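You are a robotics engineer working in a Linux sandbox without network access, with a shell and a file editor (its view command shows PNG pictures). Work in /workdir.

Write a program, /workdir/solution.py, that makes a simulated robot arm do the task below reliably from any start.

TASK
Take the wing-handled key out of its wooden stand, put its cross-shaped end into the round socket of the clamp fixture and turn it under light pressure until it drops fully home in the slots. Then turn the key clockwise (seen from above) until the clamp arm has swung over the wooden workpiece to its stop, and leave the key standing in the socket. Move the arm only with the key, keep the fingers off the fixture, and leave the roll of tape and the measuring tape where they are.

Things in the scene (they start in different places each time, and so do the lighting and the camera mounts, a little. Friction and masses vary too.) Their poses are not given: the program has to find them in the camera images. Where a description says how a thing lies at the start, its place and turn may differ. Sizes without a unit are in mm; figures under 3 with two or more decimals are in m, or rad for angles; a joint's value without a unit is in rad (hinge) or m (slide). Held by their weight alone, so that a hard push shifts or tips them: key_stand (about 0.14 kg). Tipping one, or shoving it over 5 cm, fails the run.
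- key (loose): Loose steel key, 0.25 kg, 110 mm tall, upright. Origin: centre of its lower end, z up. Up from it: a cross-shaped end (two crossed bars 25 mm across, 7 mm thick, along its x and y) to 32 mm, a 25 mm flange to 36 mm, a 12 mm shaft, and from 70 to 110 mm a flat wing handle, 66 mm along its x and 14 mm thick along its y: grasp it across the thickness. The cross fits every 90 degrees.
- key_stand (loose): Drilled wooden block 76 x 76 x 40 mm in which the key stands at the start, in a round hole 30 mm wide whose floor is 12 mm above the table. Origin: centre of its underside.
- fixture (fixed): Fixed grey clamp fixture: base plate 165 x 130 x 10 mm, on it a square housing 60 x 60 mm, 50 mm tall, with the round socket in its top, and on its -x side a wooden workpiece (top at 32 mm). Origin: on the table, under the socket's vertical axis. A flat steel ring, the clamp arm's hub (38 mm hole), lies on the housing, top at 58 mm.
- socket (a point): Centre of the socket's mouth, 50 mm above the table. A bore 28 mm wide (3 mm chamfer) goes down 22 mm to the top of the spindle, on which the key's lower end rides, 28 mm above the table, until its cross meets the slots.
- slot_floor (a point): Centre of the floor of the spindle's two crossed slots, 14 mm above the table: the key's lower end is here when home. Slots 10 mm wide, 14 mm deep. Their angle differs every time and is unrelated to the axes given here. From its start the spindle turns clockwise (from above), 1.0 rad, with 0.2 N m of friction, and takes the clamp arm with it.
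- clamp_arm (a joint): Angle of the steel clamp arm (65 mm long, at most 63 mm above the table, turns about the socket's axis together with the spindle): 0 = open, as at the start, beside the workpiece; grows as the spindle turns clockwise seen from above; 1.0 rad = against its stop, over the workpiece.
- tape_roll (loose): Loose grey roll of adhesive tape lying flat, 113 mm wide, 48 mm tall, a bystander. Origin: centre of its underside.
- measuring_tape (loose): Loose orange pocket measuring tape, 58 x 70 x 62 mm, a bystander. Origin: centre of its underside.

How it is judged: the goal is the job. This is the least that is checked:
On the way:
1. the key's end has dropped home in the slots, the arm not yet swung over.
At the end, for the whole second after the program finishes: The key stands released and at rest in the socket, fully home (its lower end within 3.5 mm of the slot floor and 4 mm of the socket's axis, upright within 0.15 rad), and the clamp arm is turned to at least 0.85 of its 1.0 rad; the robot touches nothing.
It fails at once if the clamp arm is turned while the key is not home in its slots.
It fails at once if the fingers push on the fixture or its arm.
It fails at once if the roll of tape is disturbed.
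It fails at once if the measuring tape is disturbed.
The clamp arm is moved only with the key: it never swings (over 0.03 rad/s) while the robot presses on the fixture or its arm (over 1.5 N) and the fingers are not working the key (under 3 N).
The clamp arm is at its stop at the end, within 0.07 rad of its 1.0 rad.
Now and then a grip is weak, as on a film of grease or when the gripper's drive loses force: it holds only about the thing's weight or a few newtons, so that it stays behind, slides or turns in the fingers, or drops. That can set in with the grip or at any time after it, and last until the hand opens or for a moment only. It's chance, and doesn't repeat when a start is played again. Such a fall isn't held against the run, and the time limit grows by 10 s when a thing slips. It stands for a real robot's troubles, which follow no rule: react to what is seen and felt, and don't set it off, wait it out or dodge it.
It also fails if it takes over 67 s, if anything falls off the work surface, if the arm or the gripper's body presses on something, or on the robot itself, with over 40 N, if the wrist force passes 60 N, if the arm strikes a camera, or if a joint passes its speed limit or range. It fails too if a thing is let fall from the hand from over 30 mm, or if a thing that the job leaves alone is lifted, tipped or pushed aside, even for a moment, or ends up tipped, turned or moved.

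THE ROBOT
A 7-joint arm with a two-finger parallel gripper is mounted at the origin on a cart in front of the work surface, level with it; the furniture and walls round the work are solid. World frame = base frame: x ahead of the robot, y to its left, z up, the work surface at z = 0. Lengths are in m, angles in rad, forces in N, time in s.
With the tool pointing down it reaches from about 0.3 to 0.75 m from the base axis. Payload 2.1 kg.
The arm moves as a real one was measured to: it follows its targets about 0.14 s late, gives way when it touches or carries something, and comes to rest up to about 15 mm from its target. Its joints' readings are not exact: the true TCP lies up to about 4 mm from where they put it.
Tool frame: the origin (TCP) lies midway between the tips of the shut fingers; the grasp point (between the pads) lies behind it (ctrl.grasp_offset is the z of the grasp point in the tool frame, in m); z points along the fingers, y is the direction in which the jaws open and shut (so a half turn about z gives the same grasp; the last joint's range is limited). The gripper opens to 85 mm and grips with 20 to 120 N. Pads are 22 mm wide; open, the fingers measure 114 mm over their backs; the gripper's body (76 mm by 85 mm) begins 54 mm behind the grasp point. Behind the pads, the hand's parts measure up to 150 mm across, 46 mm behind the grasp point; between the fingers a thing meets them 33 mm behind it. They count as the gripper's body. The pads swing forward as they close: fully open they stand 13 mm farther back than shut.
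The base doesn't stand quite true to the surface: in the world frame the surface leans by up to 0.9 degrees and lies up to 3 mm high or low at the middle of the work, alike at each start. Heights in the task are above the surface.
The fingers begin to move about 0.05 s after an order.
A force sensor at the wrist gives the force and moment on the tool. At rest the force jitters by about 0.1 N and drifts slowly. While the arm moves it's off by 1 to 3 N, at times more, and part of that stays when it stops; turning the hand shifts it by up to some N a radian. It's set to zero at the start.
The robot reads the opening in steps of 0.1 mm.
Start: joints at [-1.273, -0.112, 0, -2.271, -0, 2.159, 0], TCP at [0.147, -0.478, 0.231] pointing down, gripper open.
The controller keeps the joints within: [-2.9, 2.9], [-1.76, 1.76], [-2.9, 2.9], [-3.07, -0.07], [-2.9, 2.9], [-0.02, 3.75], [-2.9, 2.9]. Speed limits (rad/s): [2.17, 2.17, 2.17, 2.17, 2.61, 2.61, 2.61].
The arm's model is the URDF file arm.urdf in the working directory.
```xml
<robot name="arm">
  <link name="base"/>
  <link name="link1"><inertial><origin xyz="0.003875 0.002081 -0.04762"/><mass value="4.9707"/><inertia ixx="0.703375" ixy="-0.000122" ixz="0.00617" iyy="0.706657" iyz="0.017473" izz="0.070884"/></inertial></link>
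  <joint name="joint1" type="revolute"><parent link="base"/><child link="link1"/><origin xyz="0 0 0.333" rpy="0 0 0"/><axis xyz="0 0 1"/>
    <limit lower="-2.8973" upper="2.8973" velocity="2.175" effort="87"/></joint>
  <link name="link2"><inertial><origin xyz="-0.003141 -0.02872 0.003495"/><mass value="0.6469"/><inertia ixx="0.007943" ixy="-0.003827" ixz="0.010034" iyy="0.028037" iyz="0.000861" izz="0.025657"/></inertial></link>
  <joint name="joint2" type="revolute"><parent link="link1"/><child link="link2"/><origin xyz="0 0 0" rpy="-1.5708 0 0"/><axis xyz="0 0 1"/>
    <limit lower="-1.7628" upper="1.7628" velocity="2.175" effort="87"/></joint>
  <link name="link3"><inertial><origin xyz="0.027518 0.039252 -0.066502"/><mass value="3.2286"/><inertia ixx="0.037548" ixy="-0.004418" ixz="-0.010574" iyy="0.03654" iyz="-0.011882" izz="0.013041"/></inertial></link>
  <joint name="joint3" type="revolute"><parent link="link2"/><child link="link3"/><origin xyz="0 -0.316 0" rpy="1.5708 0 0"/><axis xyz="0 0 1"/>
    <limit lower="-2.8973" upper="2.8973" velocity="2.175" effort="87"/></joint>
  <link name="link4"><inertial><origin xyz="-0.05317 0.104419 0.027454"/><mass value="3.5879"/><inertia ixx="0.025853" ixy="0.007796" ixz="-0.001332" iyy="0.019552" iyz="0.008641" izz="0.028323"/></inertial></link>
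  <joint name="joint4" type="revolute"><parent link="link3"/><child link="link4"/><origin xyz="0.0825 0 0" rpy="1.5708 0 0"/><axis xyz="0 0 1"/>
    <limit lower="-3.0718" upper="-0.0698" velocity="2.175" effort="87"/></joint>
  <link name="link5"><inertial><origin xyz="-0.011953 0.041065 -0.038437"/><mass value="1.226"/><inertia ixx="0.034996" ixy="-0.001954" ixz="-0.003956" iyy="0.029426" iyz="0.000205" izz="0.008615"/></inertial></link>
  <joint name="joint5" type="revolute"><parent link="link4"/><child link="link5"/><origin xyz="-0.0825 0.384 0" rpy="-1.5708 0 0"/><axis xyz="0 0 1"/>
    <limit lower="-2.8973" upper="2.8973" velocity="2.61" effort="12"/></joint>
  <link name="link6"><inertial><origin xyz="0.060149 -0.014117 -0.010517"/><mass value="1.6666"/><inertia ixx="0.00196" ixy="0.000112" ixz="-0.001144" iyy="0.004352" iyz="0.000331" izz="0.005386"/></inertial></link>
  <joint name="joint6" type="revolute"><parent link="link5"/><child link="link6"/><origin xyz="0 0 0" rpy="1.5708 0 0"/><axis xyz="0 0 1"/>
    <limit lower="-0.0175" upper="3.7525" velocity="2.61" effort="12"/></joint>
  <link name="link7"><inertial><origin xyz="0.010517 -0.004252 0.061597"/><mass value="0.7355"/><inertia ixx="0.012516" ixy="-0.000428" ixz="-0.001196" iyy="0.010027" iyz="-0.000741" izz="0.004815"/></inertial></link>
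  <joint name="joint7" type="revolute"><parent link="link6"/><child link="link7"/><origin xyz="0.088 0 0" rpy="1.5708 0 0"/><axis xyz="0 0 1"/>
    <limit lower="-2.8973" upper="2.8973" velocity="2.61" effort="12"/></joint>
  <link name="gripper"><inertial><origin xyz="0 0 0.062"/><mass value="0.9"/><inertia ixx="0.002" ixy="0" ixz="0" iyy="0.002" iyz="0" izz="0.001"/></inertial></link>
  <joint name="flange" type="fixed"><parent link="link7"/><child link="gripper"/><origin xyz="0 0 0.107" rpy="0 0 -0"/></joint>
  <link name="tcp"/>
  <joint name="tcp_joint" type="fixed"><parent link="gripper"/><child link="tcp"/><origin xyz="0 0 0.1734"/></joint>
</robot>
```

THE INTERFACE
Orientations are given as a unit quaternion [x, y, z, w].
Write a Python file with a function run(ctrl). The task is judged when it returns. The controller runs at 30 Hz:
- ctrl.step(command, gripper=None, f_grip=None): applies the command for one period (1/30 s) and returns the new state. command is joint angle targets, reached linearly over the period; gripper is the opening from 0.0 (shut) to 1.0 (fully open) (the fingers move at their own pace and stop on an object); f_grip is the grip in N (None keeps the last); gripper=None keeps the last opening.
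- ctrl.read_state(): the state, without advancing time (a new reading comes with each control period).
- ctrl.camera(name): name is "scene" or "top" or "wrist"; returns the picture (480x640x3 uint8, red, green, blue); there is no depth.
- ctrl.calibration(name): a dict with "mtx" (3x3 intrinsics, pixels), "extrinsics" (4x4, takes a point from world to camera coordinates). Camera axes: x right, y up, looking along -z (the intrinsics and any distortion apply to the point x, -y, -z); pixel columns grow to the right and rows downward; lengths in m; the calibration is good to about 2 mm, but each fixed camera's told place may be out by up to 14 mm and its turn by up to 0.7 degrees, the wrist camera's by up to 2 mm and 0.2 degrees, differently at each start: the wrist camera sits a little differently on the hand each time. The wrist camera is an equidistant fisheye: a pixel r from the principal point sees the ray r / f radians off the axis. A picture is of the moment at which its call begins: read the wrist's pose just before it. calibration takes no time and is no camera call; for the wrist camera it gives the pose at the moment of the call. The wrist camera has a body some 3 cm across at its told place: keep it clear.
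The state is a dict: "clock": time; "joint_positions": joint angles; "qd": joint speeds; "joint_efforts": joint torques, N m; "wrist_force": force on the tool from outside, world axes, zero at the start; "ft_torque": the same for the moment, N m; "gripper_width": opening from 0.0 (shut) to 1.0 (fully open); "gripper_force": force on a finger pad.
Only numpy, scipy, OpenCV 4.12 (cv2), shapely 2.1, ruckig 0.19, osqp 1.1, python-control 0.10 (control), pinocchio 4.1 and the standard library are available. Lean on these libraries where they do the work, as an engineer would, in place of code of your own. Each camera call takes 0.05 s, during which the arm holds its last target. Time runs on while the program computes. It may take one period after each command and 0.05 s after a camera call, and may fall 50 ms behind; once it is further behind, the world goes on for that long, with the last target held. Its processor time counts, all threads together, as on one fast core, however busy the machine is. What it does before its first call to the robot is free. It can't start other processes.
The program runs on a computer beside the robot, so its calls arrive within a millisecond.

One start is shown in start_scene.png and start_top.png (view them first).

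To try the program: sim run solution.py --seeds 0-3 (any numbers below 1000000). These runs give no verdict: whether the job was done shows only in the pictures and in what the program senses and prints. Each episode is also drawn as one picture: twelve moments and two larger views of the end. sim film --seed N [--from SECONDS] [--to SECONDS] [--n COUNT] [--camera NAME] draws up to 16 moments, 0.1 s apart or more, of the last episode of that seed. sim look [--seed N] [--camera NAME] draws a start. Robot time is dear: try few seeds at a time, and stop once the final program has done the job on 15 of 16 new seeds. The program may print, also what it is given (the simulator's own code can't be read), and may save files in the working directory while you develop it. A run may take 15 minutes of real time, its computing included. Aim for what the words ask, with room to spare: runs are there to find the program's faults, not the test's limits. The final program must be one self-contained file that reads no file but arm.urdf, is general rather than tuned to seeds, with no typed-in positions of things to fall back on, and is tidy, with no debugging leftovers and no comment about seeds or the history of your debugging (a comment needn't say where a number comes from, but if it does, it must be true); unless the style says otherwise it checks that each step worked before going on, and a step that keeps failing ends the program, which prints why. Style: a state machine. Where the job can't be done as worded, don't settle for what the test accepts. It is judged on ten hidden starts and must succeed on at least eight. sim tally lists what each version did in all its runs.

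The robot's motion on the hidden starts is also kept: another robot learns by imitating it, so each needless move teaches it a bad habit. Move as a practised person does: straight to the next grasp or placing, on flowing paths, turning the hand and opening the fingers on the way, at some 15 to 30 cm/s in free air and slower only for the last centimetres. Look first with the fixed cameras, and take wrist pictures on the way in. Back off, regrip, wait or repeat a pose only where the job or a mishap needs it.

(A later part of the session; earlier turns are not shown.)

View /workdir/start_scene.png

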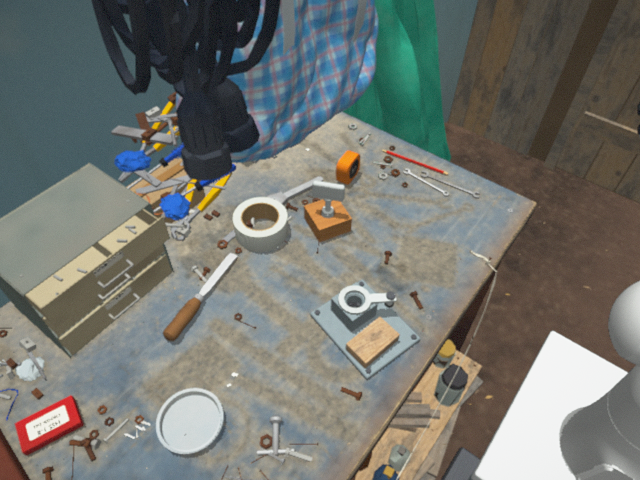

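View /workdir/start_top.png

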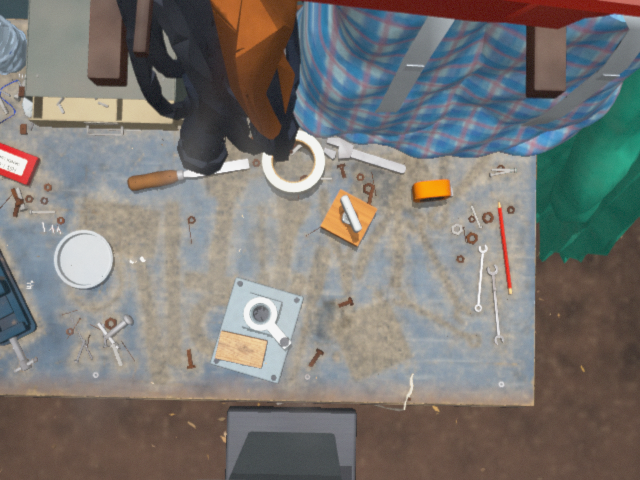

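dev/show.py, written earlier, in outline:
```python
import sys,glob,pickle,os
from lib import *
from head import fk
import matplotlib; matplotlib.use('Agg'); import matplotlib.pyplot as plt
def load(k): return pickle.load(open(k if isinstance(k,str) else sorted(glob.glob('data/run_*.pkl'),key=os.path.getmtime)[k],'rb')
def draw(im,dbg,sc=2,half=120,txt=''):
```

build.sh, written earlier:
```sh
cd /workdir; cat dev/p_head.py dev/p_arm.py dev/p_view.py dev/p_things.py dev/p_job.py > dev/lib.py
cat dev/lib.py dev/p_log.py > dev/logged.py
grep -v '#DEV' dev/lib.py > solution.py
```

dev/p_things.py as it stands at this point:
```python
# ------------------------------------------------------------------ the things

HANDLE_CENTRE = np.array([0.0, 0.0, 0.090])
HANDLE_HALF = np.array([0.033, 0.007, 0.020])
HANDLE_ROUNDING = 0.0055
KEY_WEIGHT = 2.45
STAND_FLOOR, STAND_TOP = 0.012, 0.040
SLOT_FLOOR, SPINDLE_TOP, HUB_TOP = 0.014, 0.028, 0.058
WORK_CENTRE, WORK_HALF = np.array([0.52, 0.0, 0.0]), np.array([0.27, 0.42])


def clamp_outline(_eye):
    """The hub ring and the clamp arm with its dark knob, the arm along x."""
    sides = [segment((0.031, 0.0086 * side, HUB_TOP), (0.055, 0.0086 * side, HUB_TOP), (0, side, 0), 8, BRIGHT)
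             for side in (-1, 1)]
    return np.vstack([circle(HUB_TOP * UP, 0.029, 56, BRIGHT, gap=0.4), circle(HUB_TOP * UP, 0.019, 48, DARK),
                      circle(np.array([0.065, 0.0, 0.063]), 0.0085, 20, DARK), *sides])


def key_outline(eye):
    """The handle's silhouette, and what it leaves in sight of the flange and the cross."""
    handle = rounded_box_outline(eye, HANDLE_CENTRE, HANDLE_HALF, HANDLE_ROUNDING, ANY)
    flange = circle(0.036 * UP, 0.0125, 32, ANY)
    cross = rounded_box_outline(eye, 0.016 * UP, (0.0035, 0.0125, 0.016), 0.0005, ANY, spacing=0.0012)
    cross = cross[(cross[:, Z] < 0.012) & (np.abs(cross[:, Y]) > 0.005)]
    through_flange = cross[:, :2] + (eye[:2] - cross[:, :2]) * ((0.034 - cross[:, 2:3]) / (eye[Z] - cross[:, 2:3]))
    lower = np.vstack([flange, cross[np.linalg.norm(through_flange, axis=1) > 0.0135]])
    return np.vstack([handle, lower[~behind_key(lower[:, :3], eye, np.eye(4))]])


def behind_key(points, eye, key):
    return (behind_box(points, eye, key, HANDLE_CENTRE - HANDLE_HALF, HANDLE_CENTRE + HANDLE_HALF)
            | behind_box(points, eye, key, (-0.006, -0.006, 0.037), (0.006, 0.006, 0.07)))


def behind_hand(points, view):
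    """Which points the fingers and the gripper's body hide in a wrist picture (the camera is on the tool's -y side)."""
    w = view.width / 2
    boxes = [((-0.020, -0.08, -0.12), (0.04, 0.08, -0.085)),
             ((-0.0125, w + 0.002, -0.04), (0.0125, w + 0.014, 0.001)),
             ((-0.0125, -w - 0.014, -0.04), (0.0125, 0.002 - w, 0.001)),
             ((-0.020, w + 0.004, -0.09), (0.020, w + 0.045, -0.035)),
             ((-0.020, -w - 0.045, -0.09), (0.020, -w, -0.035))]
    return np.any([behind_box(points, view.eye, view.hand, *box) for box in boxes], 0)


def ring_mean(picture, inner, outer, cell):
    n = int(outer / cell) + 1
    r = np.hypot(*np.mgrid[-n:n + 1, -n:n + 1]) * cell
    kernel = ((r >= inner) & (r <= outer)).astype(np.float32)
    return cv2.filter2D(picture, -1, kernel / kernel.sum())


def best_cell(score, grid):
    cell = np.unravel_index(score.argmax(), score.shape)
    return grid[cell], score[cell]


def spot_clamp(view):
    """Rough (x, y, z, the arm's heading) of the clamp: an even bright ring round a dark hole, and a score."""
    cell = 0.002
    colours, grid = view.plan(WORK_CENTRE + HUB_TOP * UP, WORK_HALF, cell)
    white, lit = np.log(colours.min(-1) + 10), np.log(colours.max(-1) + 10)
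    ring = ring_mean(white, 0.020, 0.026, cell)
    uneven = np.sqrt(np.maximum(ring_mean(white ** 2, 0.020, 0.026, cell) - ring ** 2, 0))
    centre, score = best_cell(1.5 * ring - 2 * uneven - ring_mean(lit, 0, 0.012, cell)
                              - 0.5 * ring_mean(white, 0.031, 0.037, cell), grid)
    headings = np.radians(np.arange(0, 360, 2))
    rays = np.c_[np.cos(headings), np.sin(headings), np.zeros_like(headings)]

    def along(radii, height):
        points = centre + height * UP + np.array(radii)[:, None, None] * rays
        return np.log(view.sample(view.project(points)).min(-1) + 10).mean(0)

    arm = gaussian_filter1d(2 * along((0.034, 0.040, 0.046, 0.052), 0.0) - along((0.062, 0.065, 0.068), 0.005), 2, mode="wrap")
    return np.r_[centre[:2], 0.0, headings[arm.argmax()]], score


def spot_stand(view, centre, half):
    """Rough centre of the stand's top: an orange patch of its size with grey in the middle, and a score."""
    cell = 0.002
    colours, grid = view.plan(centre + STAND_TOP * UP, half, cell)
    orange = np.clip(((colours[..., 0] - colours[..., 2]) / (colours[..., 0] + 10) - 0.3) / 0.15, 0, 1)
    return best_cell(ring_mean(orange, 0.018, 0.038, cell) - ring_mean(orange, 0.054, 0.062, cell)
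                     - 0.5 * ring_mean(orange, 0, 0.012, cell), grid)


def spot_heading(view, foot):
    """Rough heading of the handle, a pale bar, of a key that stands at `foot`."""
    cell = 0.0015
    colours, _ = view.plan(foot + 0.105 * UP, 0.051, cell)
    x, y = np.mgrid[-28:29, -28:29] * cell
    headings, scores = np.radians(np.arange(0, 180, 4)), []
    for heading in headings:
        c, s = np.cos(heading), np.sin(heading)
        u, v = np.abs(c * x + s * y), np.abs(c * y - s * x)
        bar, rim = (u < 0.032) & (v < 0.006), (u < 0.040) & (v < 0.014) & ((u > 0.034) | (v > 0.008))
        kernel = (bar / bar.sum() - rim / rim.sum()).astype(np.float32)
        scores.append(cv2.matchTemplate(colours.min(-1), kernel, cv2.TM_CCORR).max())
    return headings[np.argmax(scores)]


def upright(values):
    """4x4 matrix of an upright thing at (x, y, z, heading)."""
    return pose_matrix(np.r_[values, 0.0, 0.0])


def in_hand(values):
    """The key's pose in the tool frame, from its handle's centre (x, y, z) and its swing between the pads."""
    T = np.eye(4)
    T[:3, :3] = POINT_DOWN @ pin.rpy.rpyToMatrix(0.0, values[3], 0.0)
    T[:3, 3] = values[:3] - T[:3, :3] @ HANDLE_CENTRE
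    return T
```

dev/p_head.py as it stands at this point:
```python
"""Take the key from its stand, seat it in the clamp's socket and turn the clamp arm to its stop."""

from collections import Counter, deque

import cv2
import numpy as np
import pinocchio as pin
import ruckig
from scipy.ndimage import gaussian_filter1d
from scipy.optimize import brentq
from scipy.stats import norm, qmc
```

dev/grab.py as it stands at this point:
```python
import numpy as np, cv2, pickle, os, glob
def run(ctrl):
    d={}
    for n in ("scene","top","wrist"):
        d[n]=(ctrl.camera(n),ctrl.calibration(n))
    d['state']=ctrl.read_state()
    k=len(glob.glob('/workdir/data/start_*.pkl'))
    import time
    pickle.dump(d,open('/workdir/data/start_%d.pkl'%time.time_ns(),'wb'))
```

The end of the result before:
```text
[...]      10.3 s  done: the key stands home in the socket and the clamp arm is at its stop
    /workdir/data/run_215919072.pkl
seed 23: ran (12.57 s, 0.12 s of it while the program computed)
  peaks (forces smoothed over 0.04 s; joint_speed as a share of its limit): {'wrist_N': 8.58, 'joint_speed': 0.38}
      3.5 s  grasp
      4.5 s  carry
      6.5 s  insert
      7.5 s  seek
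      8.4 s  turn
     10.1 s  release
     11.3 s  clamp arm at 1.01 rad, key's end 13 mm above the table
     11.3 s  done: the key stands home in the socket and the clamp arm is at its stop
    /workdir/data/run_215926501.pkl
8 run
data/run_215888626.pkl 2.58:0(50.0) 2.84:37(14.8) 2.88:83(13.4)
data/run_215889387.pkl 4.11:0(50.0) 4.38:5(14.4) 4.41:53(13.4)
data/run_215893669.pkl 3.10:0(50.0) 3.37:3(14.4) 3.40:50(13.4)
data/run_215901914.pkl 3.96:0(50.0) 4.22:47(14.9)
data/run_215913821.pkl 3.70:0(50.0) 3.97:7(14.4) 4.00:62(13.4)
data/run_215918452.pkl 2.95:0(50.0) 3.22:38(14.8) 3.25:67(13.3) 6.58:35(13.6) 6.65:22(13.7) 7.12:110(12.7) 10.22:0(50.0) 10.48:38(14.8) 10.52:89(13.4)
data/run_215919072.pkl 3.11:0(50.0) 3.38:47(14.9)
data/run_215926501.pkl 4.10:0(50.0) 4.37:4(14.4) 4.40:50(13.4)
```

```bash
cd /workdir; sed -n '/^seed 20: ran/,/^seed 21/p' dev/out.txt; python3 dev/show.py 215918452 5 14
```

View /workdir/dev/b.png

View /workdir/dev/a.png

```text
seed 20: ran (14.97 s, 0.1 s of it while the program computed)
  peaks (forces smoothed over 0.04 s; joint_speed as a share of its limit): {'wrist_N': 13.36, 'joint_speed': 0.38}
  printed:
      0.0 s  survey
      0.1 s  reach
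       key [ 0.5897 -0.2347  0.0152 -0.9788] 0.9333333333333333 [0.0004 0.0001 0.0013 0.0059]
       key [ 0.5896 -0.2354  0.0159 -0.9748] 0.911504424778761 [0.0002 0.0003 0.001  0.0041]
      2.4 s  grasp
       grasp [-0.0006  0.0007 -0.018   0.    ] [-0.0002 -0.0002 -0.018  -0.0027] 0.8243243243243243
      3.3 s  carry
       held [-0.     -0.     -0.     -0.0019] 0.9324324324324325
            [-0.0001 -0.      0.     -0.0022] 0.9324324324324325
       held [-0.     -0.      0.0001 -0.0021] 0.8918918918918919
            [-0.     -0.      0.0001 -0.0025] 0.8918918918918919
       held [-0.0001 -0.     -0.     -0.0025] 0.918918918918919
            [-0.0001 -0.      0.     -0.003 ] 0.9178082191780822
       held [-0.     -0.      0.0002 -0.003 ] 0.9054054054054054
            [-0.      0.      0.0004 -0.0043] 0.8904109589041096
       held [ 0.     -0.      0.0002 -0.002 ] 0.8648648648648649
            [ 0.      0.      0.0004 -0.0029] 0.8918918918918919
       held [ 0.0001 -0.      0.0002  0.0025] 0.8378378378378378
            [ 0.0002 -0.      0.0004  0.0027] 0.8648648648648649
       clamp [0.4704 0.0598 0.0021 4.1713] 0.8547008547008547 [0.0002 0.0002 0.001  0.0048]
      5.3 s  insert
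       held [-0.     -0.      0.0002 -0.0021] 0.8243243243243243
            [-0.     -0.      0.0004 -0.0029] 0.8108108108108109
       clamp [0.4707 0.0599 0.0013 4.1708] 0.8631578947368421 [0.0002 0.0002 0.0008 0.0046]
      6.4 s  seek
       seek 0.027625955310119674 1.3894591993043766 0.015391800367788562
       held [-0.0007 -0.0001  0.0013 -0.0002] 0.52
            [-0.0005 -0.      0.0034 -0.0058] 0.6578947368421053
      9.7 s  the key has moved in the fingers by 3 mm and 0.01 rad
      9.7 s  regrip
       key [0.4718 0.0601 0.0148 0.7174] 0.6339285714285714 [0.0003 0.0002 0.0011 0.0043]
     10.0 s  grasp
       grasp [-0.0009  0.0001 -0.0179  0.    ] [-0.0007 -0.0004 -0.0183 -0.    ] 0.6301369863013698
     10.6 s  seek
       seek 0.013991528422013873 0.00020932705038545496 0.014018421830795215
       held [ 0.     -0.     -0.0002 -0.0007] 0.6164383561643836
            [-0.0001 -0.     -0.0003 -0.0098] 0.6575342465753424
     10.7 s  turn
       turn 1.0647938872179756 1.124491400287738
     12.5 s  release
       key [ 0.4714  0.0596  0.0151 -0.3251] 0.7652173913043478 [0.0003 0.0002 0.0011 0.0052]
     13.7 s  clamp arm at 1.01 rad, key's end 14 mm above the table
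        [0.47   0.0599 0.0032 3.1654] 0.8378378378378378 [0.0002 0.0002 0.0009 0.0051]
     13.7 s  done: the key stands home in the socket and the clamp arm is at its stop
    /workdir/data/run_215918452.pkl
seed 21: ran (14.05 s, 0.13 s of it while the program computed)
```

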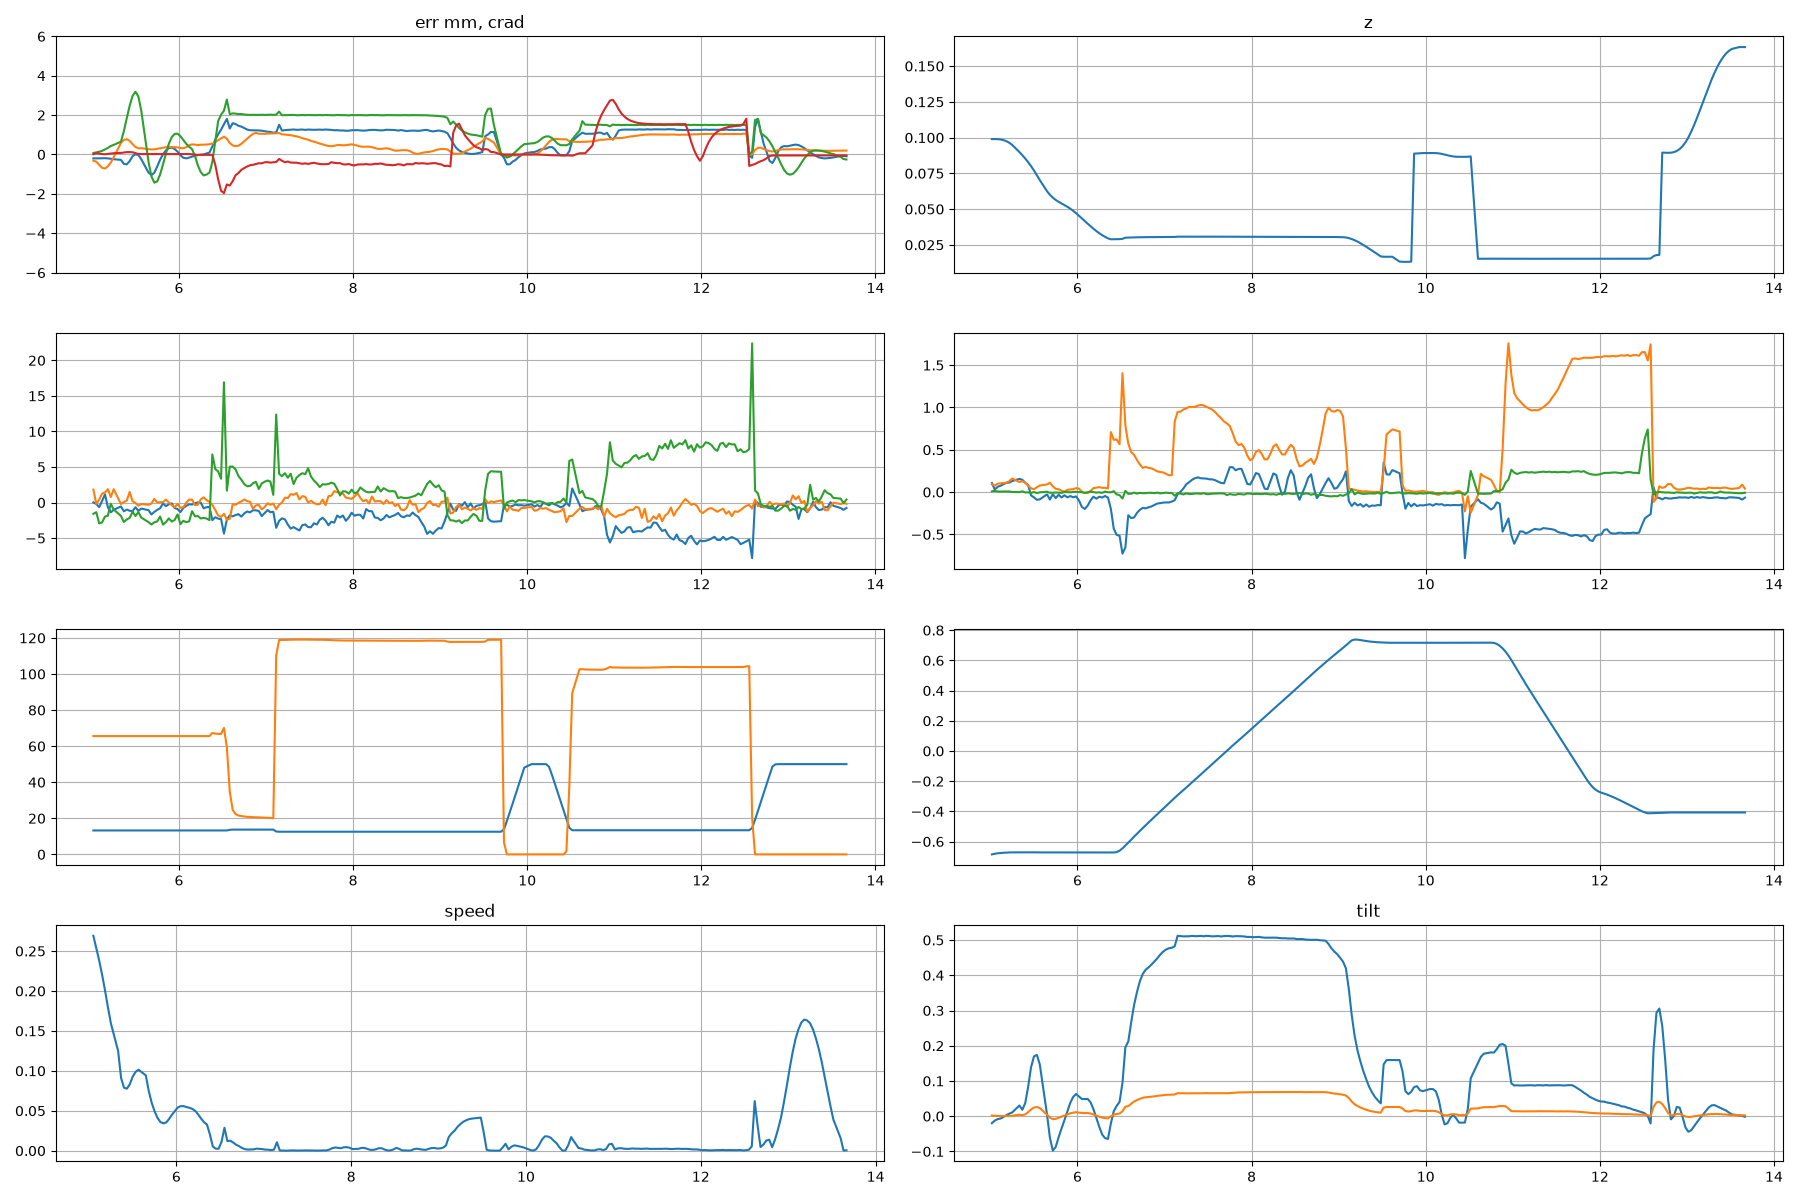

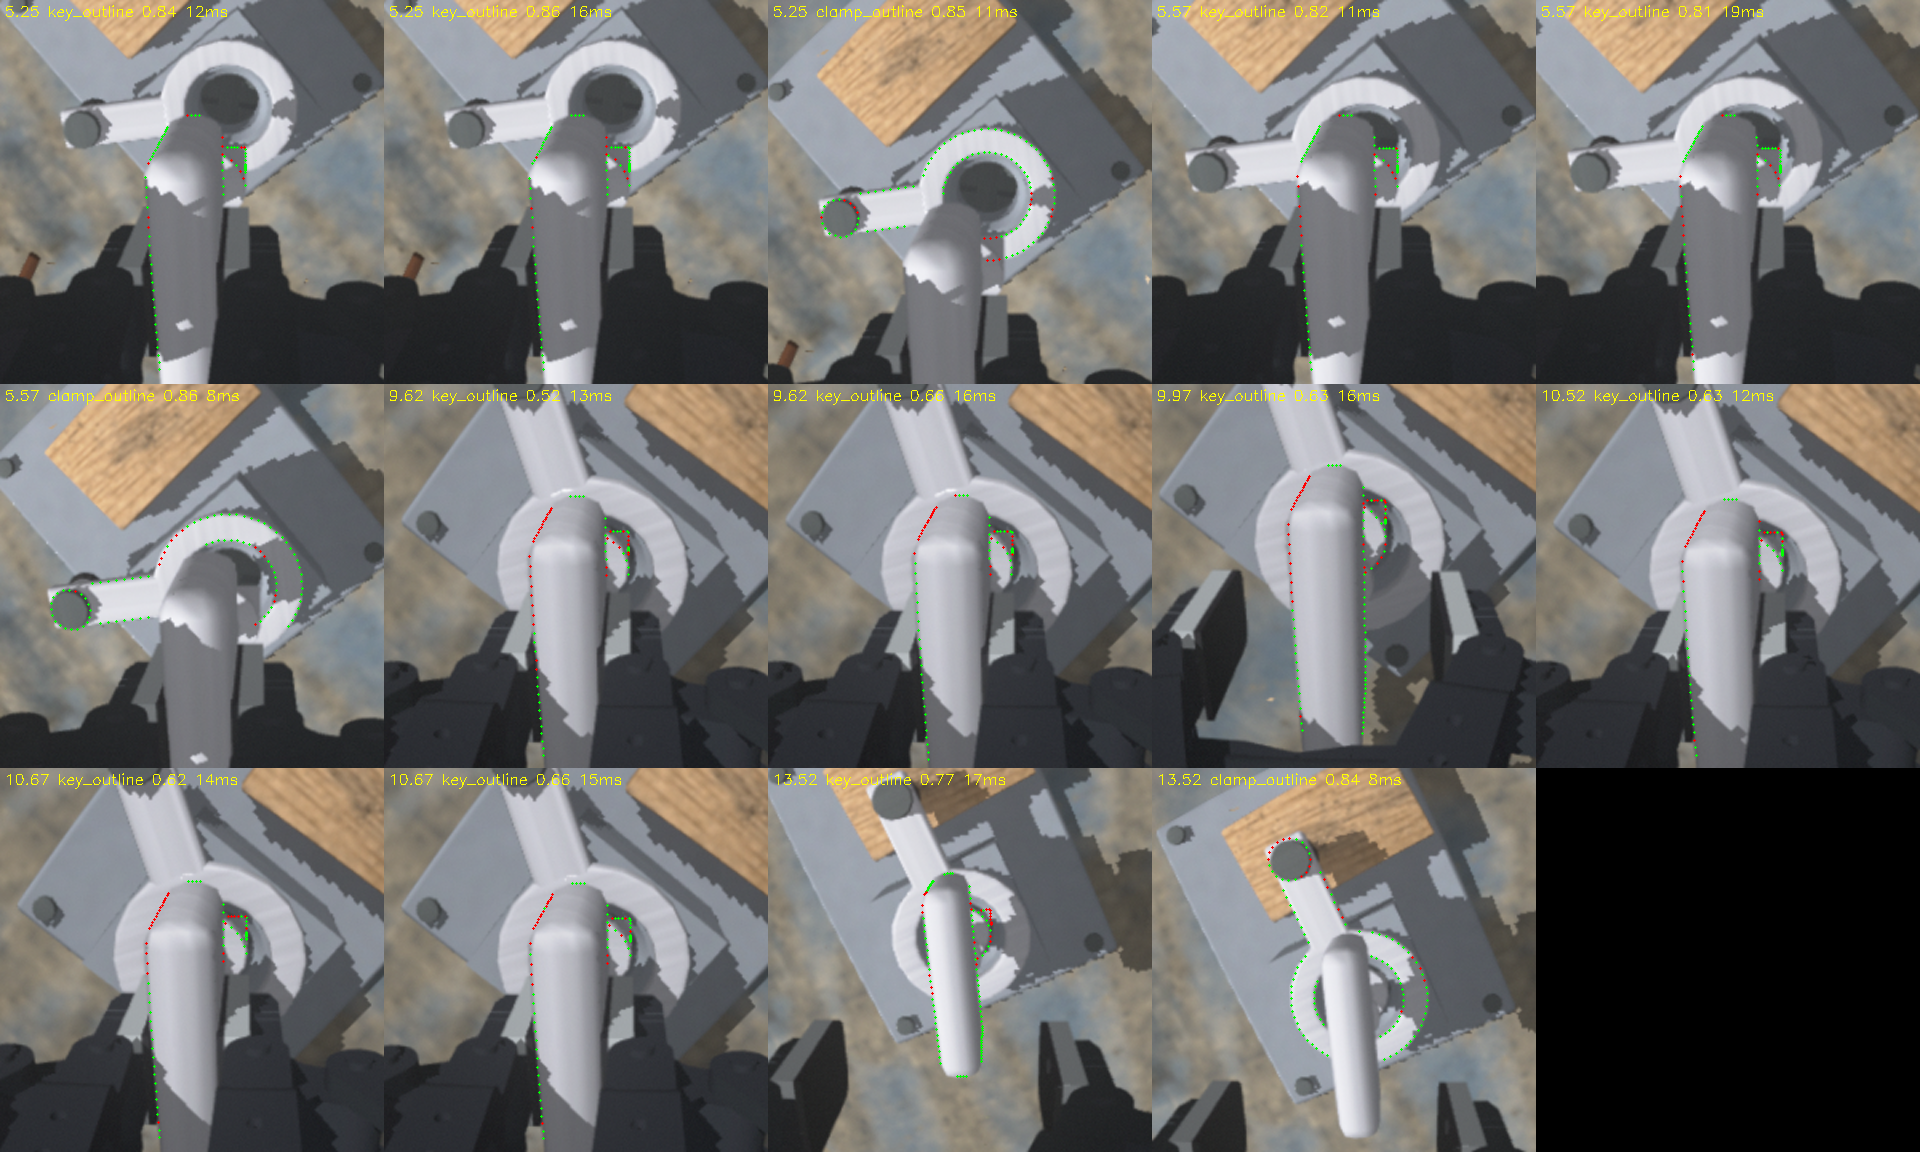

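```bash
cd /workdir; cat > dev/p_drop.py <<'E'

_hold=Job.hold
def _h(self):
    a=self.arm
    if not hasattr(self,'_dropped'):
        D=np.linalg.norm((self.clamp-self.key)[:2]); d=np.linalg.norm((a.position()-self.key[:3])[:2])
        if not hasattr(self,'_at'): self._at=DROP_AT(D)
        if d>self._at*D:
            self._dropped=True; print('FORCED DROP at',d/D,a.position())
            a.opening=0.019
            for _ in range(4): a.step()
            a.opening=0.0
            for _ in range(2): a.step()
    return _hold(self)
Job.hold=_h
def DROP_AT(D): return 0.1+0.8*((D*1000)%10)/10
E
cat > dev/p_s0.py <<'E'
def _s(self):
    a=self.arm; a.steer_point(np.zeros(3)); a.lift=0; a.opening=.085
    a.run_until(a.now+0.5); a.picture()
    a.run_until(a.add_to([X,Y,Z,YAW],[0.147,-0.478,0.231,-1.273]).end); a.fixed_picture('top');a.fixed_picture('scene')
    raise Failure('x')
Job.search=_s
E
cat dev/lib.py dev/p_drop.py dev/p_s0.py dev/p_log.py > dev/drop.py; sim run dev/drop.py --seeds 30-35 | grep -v -e '^       ' -e drawn -e printed; cat > dev/z3.py <<'E'
from show import *
T=[];S=[]
for k in range(-6,0):
    d=load(k); T.append(cv2.resize(d['pics'][-2][1][150:400,130:500],None,fx=1.7,fy=1.7)[...,::-1]);S.append(d['pics'][-3][1][...,::-1])
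sheet(T,3,'dev/a.png');sheet(S,3,'dev/b.png')
E
python3 dev/z3.py
```

View /workdir/dev/a.png

```text
seed 30: ran (10.39 s, 0.09 s of it while the program computed)
  peaks (forces smoothed over 0.04 s; joint_speed as a share of its limit): {'wrist_N': 3.81, 'joint_speed': 0.37}
      0.0 s  survey
      0.1 s  reach
      3.3 s  grasp
      4.3 s  carry
    FORCED DROP at 0.48691081814748605 [ 0.4677 -0.0028  0.0911]
      5.9 s  the key has left the fingers
      6.1 s  _s
      9.1 s  giving up: x
    /workdir/data/run_216010836.pkl
seed 31: ran (10.5 s, 0.08 s of it while the program computed)
  peaks (forces smoothed over 0.04 s; joint_speed as a share of its limit): {'wrist_N': 4.66, 'joint_speed': 0.33}
      0.0 s  survey
      0.1 s  reach
      2.7 s  grasp
      3.6 s  carry
    FORCED DROP at 0.8722520359299135 [0.5768 0.0487 0.095 ]
      5.4 s  the key has left the fingers
      5.4 s  _s
      9.2 s  giving up: x
    /workdir/data/run_216007724.pkl
seed 32: ran (9.31 s, 0.09 s of it while the program computed)
  peaks (forces smoothed over 0.04 s; joint_speed as a share of its limit): {'wrist_N': 4.6, 'joint_speed': 0.32}
      0.0 s  survey
      0.1 s  reach
      2.4 s  grasp
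      3.3 s  carry
    FORCED DROP at 0.1266017656832348 [ 0.4122 -0.1381  0.094 ]
      4.6 s  the key has left the fingers
      4.8 s  _s
      8.0 s  giving up: x
    /workdir/data/run_216013459.pkl
seed 33: ran (9.89 s, 0.09 s of it while the program computed)
  peaks (forces smoothed over 0.04 s; joint_speed as a share of its limit): {'wrist_N': 4.07, 'joint_speed': 0.37}
      0.0 s  survey
      0.1 s  reach
      2.5 s  grasp
      3.4 s  carry
    FORCED DROP at 0.22801854863561005 [ 0.477  -0.0219  0.0925]
      4.7 s  the key has left the fingers
      4.9 s  _s
      8.6 s  giving up: x
    /workdir/data/run_216010076.pkl
seed 34: ran (9.8 s, 0.05 s of it while the program computed)
  peaks (forces smoothed over 0.04 s; joint_speed as a share of its limit): {'wrist_N': 4.3, 'joint_speed': 0.32}
      0.0 s  survey
      0.1 s  reach
      2.9 s  grasp
      3.8 s  carry
    FORCED DROP at 0.7340743115041437 [ 0.4611 -0.0418  0.0945]
      5.3 s  the key has left the fingers
      5.4 s  _s
      8.5 s  giving up: x
    /workdir/data/run_216027983.pkl
seed 35: ran (9.6 s, 0.08 s of it while the program computed)
  peaks (forces smoothed over 0.04 s; joint_speed as a share of its limit): {'wrist_N': 4.18, 'joint_speed': 0.35}
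      0.0 s  survey
      0.1 s  reach
      2.3 s  grasp
      3.2 s  carry
    FORCED DROP at 0.2641942359637014 [ 0.543  -0.1301  0.097 ]
      4.7 s  the key has left the fingers
      4.8 s  _s
      8.3 s  giving up: x
    /workdir/data/run_216026633.pkl
6 run
```

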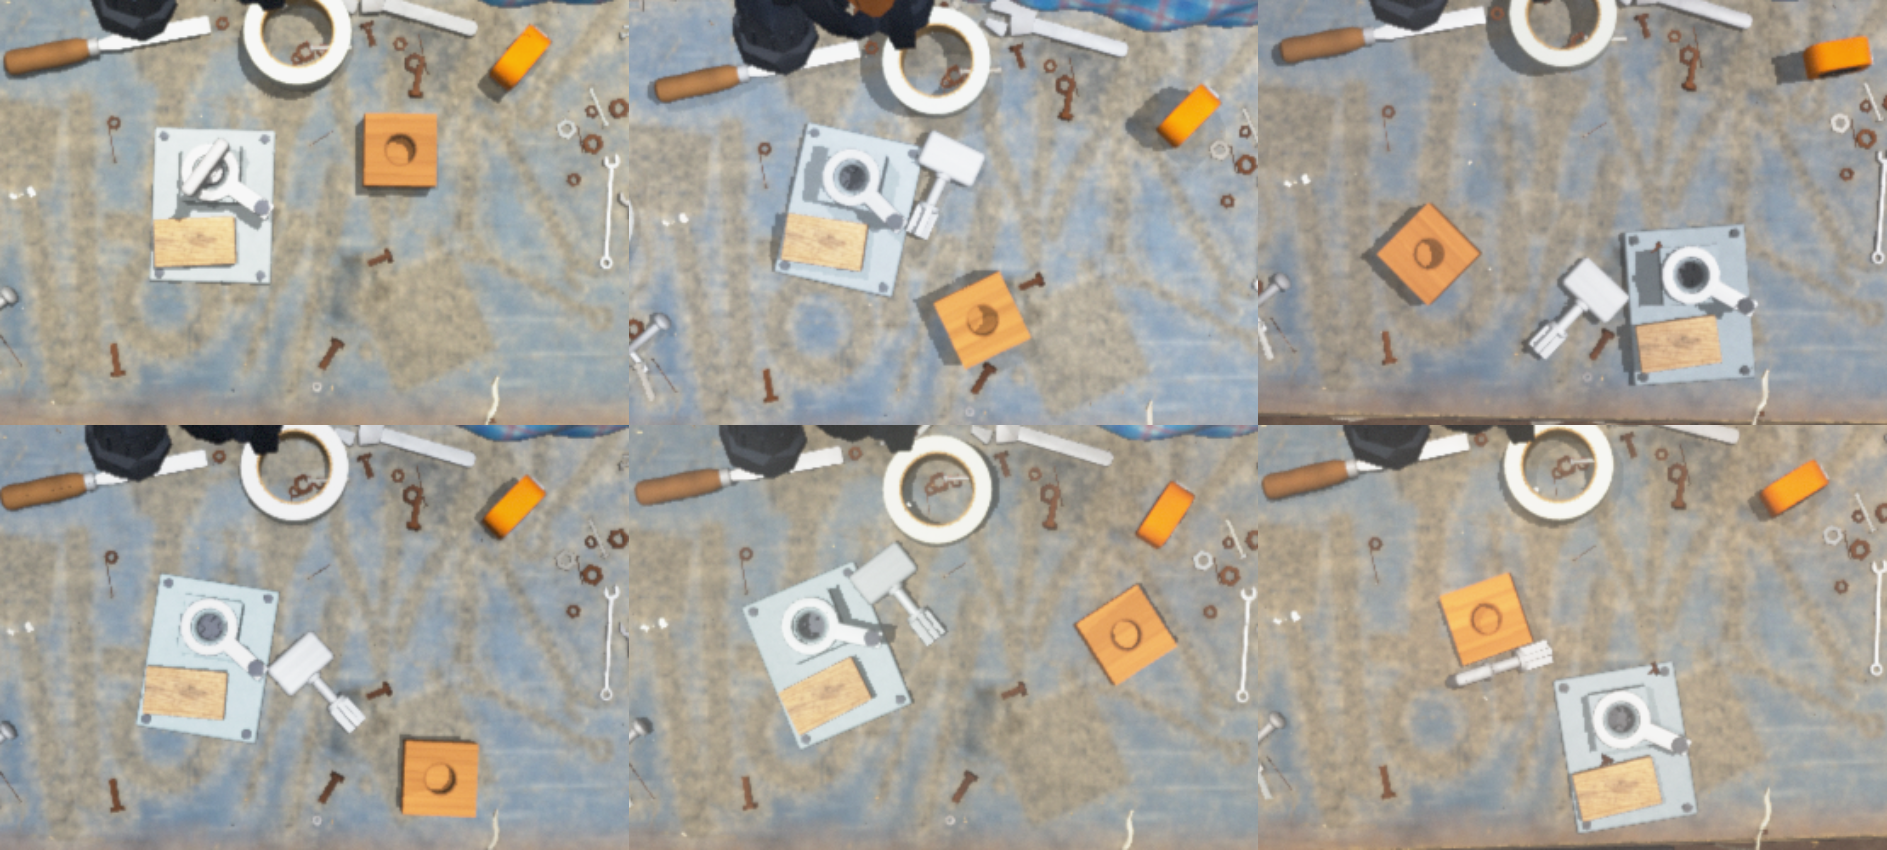

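```bash
cd /workdir; python3 - <<'E'
s=open('dev/p_things.py').read()
def rep(a,b):
    global s
    assert s.count(a)==1,(a,s.count(a))
    s=s.replace(a,b)
rep('''def behind_key(''','''def fallen_key_outline(eye):
    """The silhouettes of the handle, the shaft and the cross, for a key seen from its side."""
    bars = np.vstack([rounded_box_outline(eye, 0.018 * UP, half, 0.0005, ANY)
                      for half in ((0.0125, 0.0035, 0.018), (0.0035, 0.0125, 0.018))])
    bars = bars[(bars[:, Z] < 0.001) | (np.abs(bars[:, :2]).max(1) > 0.012)]
    shaft = rounded_box_outline(eye, 0.053 * UP, (0.006, 0.006, 0.020), 0.0059, ANY)
    handle = rounded_box_outline(eye, HANDLE_CENTRE, HANDLE_HALF, HANDLE_ROUNDING, ANY, spacing=0.003)
    return np.vstack([bars, shaft[np.abs(shaft[:, 8]) > 0.9], handle])


def behind_key(''')
rep('''def spot_stand(view''','''def orangeness(colours):
    return (colours[..., 0] - colours[..., 2]) / (colours[..., 0] + 10)


def spot_stand(view''')
rep("np.clip(((colours[..., 0] - colours[..., 2]) / (colours[..., 0] + 10) - 0.3) / 0.15, 0, 1)","np.clip((orangeness(colours) - 0.3) / 0.15, 0, 1)")
rep('''def upright(values):''','''def spot_fallen_key(before, after):
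    """Rough pose, as for lying(), of a key-shaped pale patch that is new in a fixed camera's picture, and a score."""
    cell = 0.002
    (old, grid), (new, _) = (view.plan(WORK_CENTRE + 0.016 * UP, WORK_HALF, cell) for view in (before, after))
    old, new = np.log(old.min(-1) + 10), np.log(new.min(-1) + 10)
    steel = np.clip((new - old) / 0.15, 0, 1) * np.clip((new - np.median(new) - 0.1) / 0.15, 0, 1)
    x, y = np.mgrid[-36:37, -36:37] * cell
    finds = []
    for heading in np.radians(np.arange(0, 360, 8)):
        along = np.cos(heading) * x + np.sin(heading) * y + KEY_MIDDLE
        across = np.abs(np.cos(heading) * y - np.sin(heading) * x)
        for wing, rest in ((HANDLE_HALF[X], LYING_FLAT), (HANDLE_HALF[Y], LYING_ON_EDGE)):
            half_width = np.select([along < 0, along < 0.036, along < 0.070, along < 0.110], [0, 0.0125, 0.006, wing])
            place, score = best_cell(cv2.filter2D(steel - 0.4, -1, (across < half_width).astype(np.float32)), grid)
            finds.append((np.r_[place[:2], rest[0], heading, rest[1:]], score * cell ** 2))
    return max(finds, key=lambda find: find[1])


def spot_bystanders(view, stand, clamp):
    """Rough centres of the roll of tape, a pale ring, and of the measuring tape, the other orange thing."""
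    cell = 0.003
    colours, grid = view.plan(WORK_CENTRE + 0.05 * UP, WORK_HALF + 0.03, cell)
    white = np.log(np.maximum(colours.min(-1), 80))
    roll, _ = best_cell(2 * ring_mean(white, 0.043, 0.053, cell) - ring_mean(white, 0.060, 0.068, cell)
                        - ring_mean(white, 0.026, 0.035, cell), grid)
    elsewhere = np.all([np.linalg.norm(grid[..., :2] - thing[:2], axis=-1) > 0.06 for thing in (stand, clamp)], 0)
    tape, _ = best_cell(ring_mean(np.maximum(orangeness(colours) - 0.45, 0) * elsewhere, 0, 0.035, cell), grid)
    return roll[:2], tape[:2]


def footprint(place, heading, x_range, y_range):
    patch = shapely.box(x_range[0], y_range[0], x_range[1], y_range[1])
    return affinity.translate(affinity.rotate(patch, heading, (0, 0), use_radians=True), *place[:2])


def lying(values):
    """4x4 matrix of a fallen key, from its middle (x, y, z), the heading of its handle end, its dip and its roll."""
    T = pose_matrix(values) @ np.eye(4)[[2, 0, 1, 3]]
    T[:3, 3] -= KEY_MIDDLE * T[:3, Z]
    return T


def upright(values):''')
rep("KEY_WEIGHT =","KEY_MIDDLE = 0.060\nLYING_FLAT, LYING_ON_EDGE = (0.0105, 0.08, 0.0), (0.028, -0.27, np.pi / 2)    # height of the middle, dip, roll\nKEY_WEIGHT =")
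open('dev/p_things.py','w').write(s)
s=open('dev/p_head.py').read()
rep("import ruckig\n","import ruckig\nimport shapely\n");rep("qmc\n","qmc\nfrom shapely import affinity\n")
open('dev/p_head.py','w').write(s)
E
sh dev/build.sh; ls -tr data/run_* | tail -6 > dev/drops.txt; cat > dev/t_f.py <<'E'
from show import *
import lib,time
np.set_printoptions(precision=3,suppress=True)
T=[]
for f in open('dev/drops.txt').read().split():
    d=load(f);a,b=[View(d['pics'][i][1],d['pics'][i][2]) for i in (0,-2)]
    t=time.time();p,s=spot_fallen_key(a,b);print(p,s*1e6,time.time()-t)
    fit_outline(b,fallen_key_outline,lying,p,[.003,.003,.001,.08,.01,.01],lambda p:np.zeros(len(p),bool))
    T.append(draw(b.image,lib.DBG,4,50))
for f in sorted(glob.glob('data/start_*.pkl')):
    v=View(*pickle.load(open(f,'rb'))['top']);c=spot_clamp(v)[0];s=spot_stand(v,WORK_CENTRE,WORK_HALF)[0]
    im=v.image.copy()
    for p,r in zip(spot_bystanders(v,s,c),(.057,.046)):
        cv2.polylines(im,[v.project(circle(np.r_[p,.05],r,20,0)[:,:3]).round().astype(int)],True,(255,0,0))
    for xr,yr,z in (((-.115,.05),(-.065,.065),.01),((-.098,-.046),(-.025,.065),.032),((-.03,.03),(-.03,.03),.05)):
        P=np.array(footprint(c,c[3]-np.pi-1,xr,yr).exterior.coords);cv2.polylines(im,[v.project(np.c_[P,np.full(5,z)]).round().astype(int)],True,(0,0,255))
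    T.append(im[60:460,120:520,::-1])
sheet(T[:6],6,'dev/a.png');sheet([t[40:340] for t in T[6:]],5,'dev/b.png')
E
python3 dev/t_f.py
```

View /workdir/dev/a.png

View /workdir/dev/b.png

```text
[ 0.568  0.112  0.028  2.234 -0.27   1.571] -196.16014 0.5517323017120361
[ 0.586 -0.01   0.011  5.864  0.08   0.   ] 1820.072 0.5510938167572021
[ 0.406 -0.038  0.011  5.585  0.08   0.   ] 1920.1713 0.5206799507141113
[ 0.49  -0.02   0.011  0.698  0.08   0.   ] 1865.9738 0.5133194923400879
[0.582 0.014 0.011 0.698 0.08  0.   ] 1700.809 0.5148696899414062
[ 0.488  0.036  0.028  1.815 -0.27   1.571] 746.7274 0.5087389945983887
```

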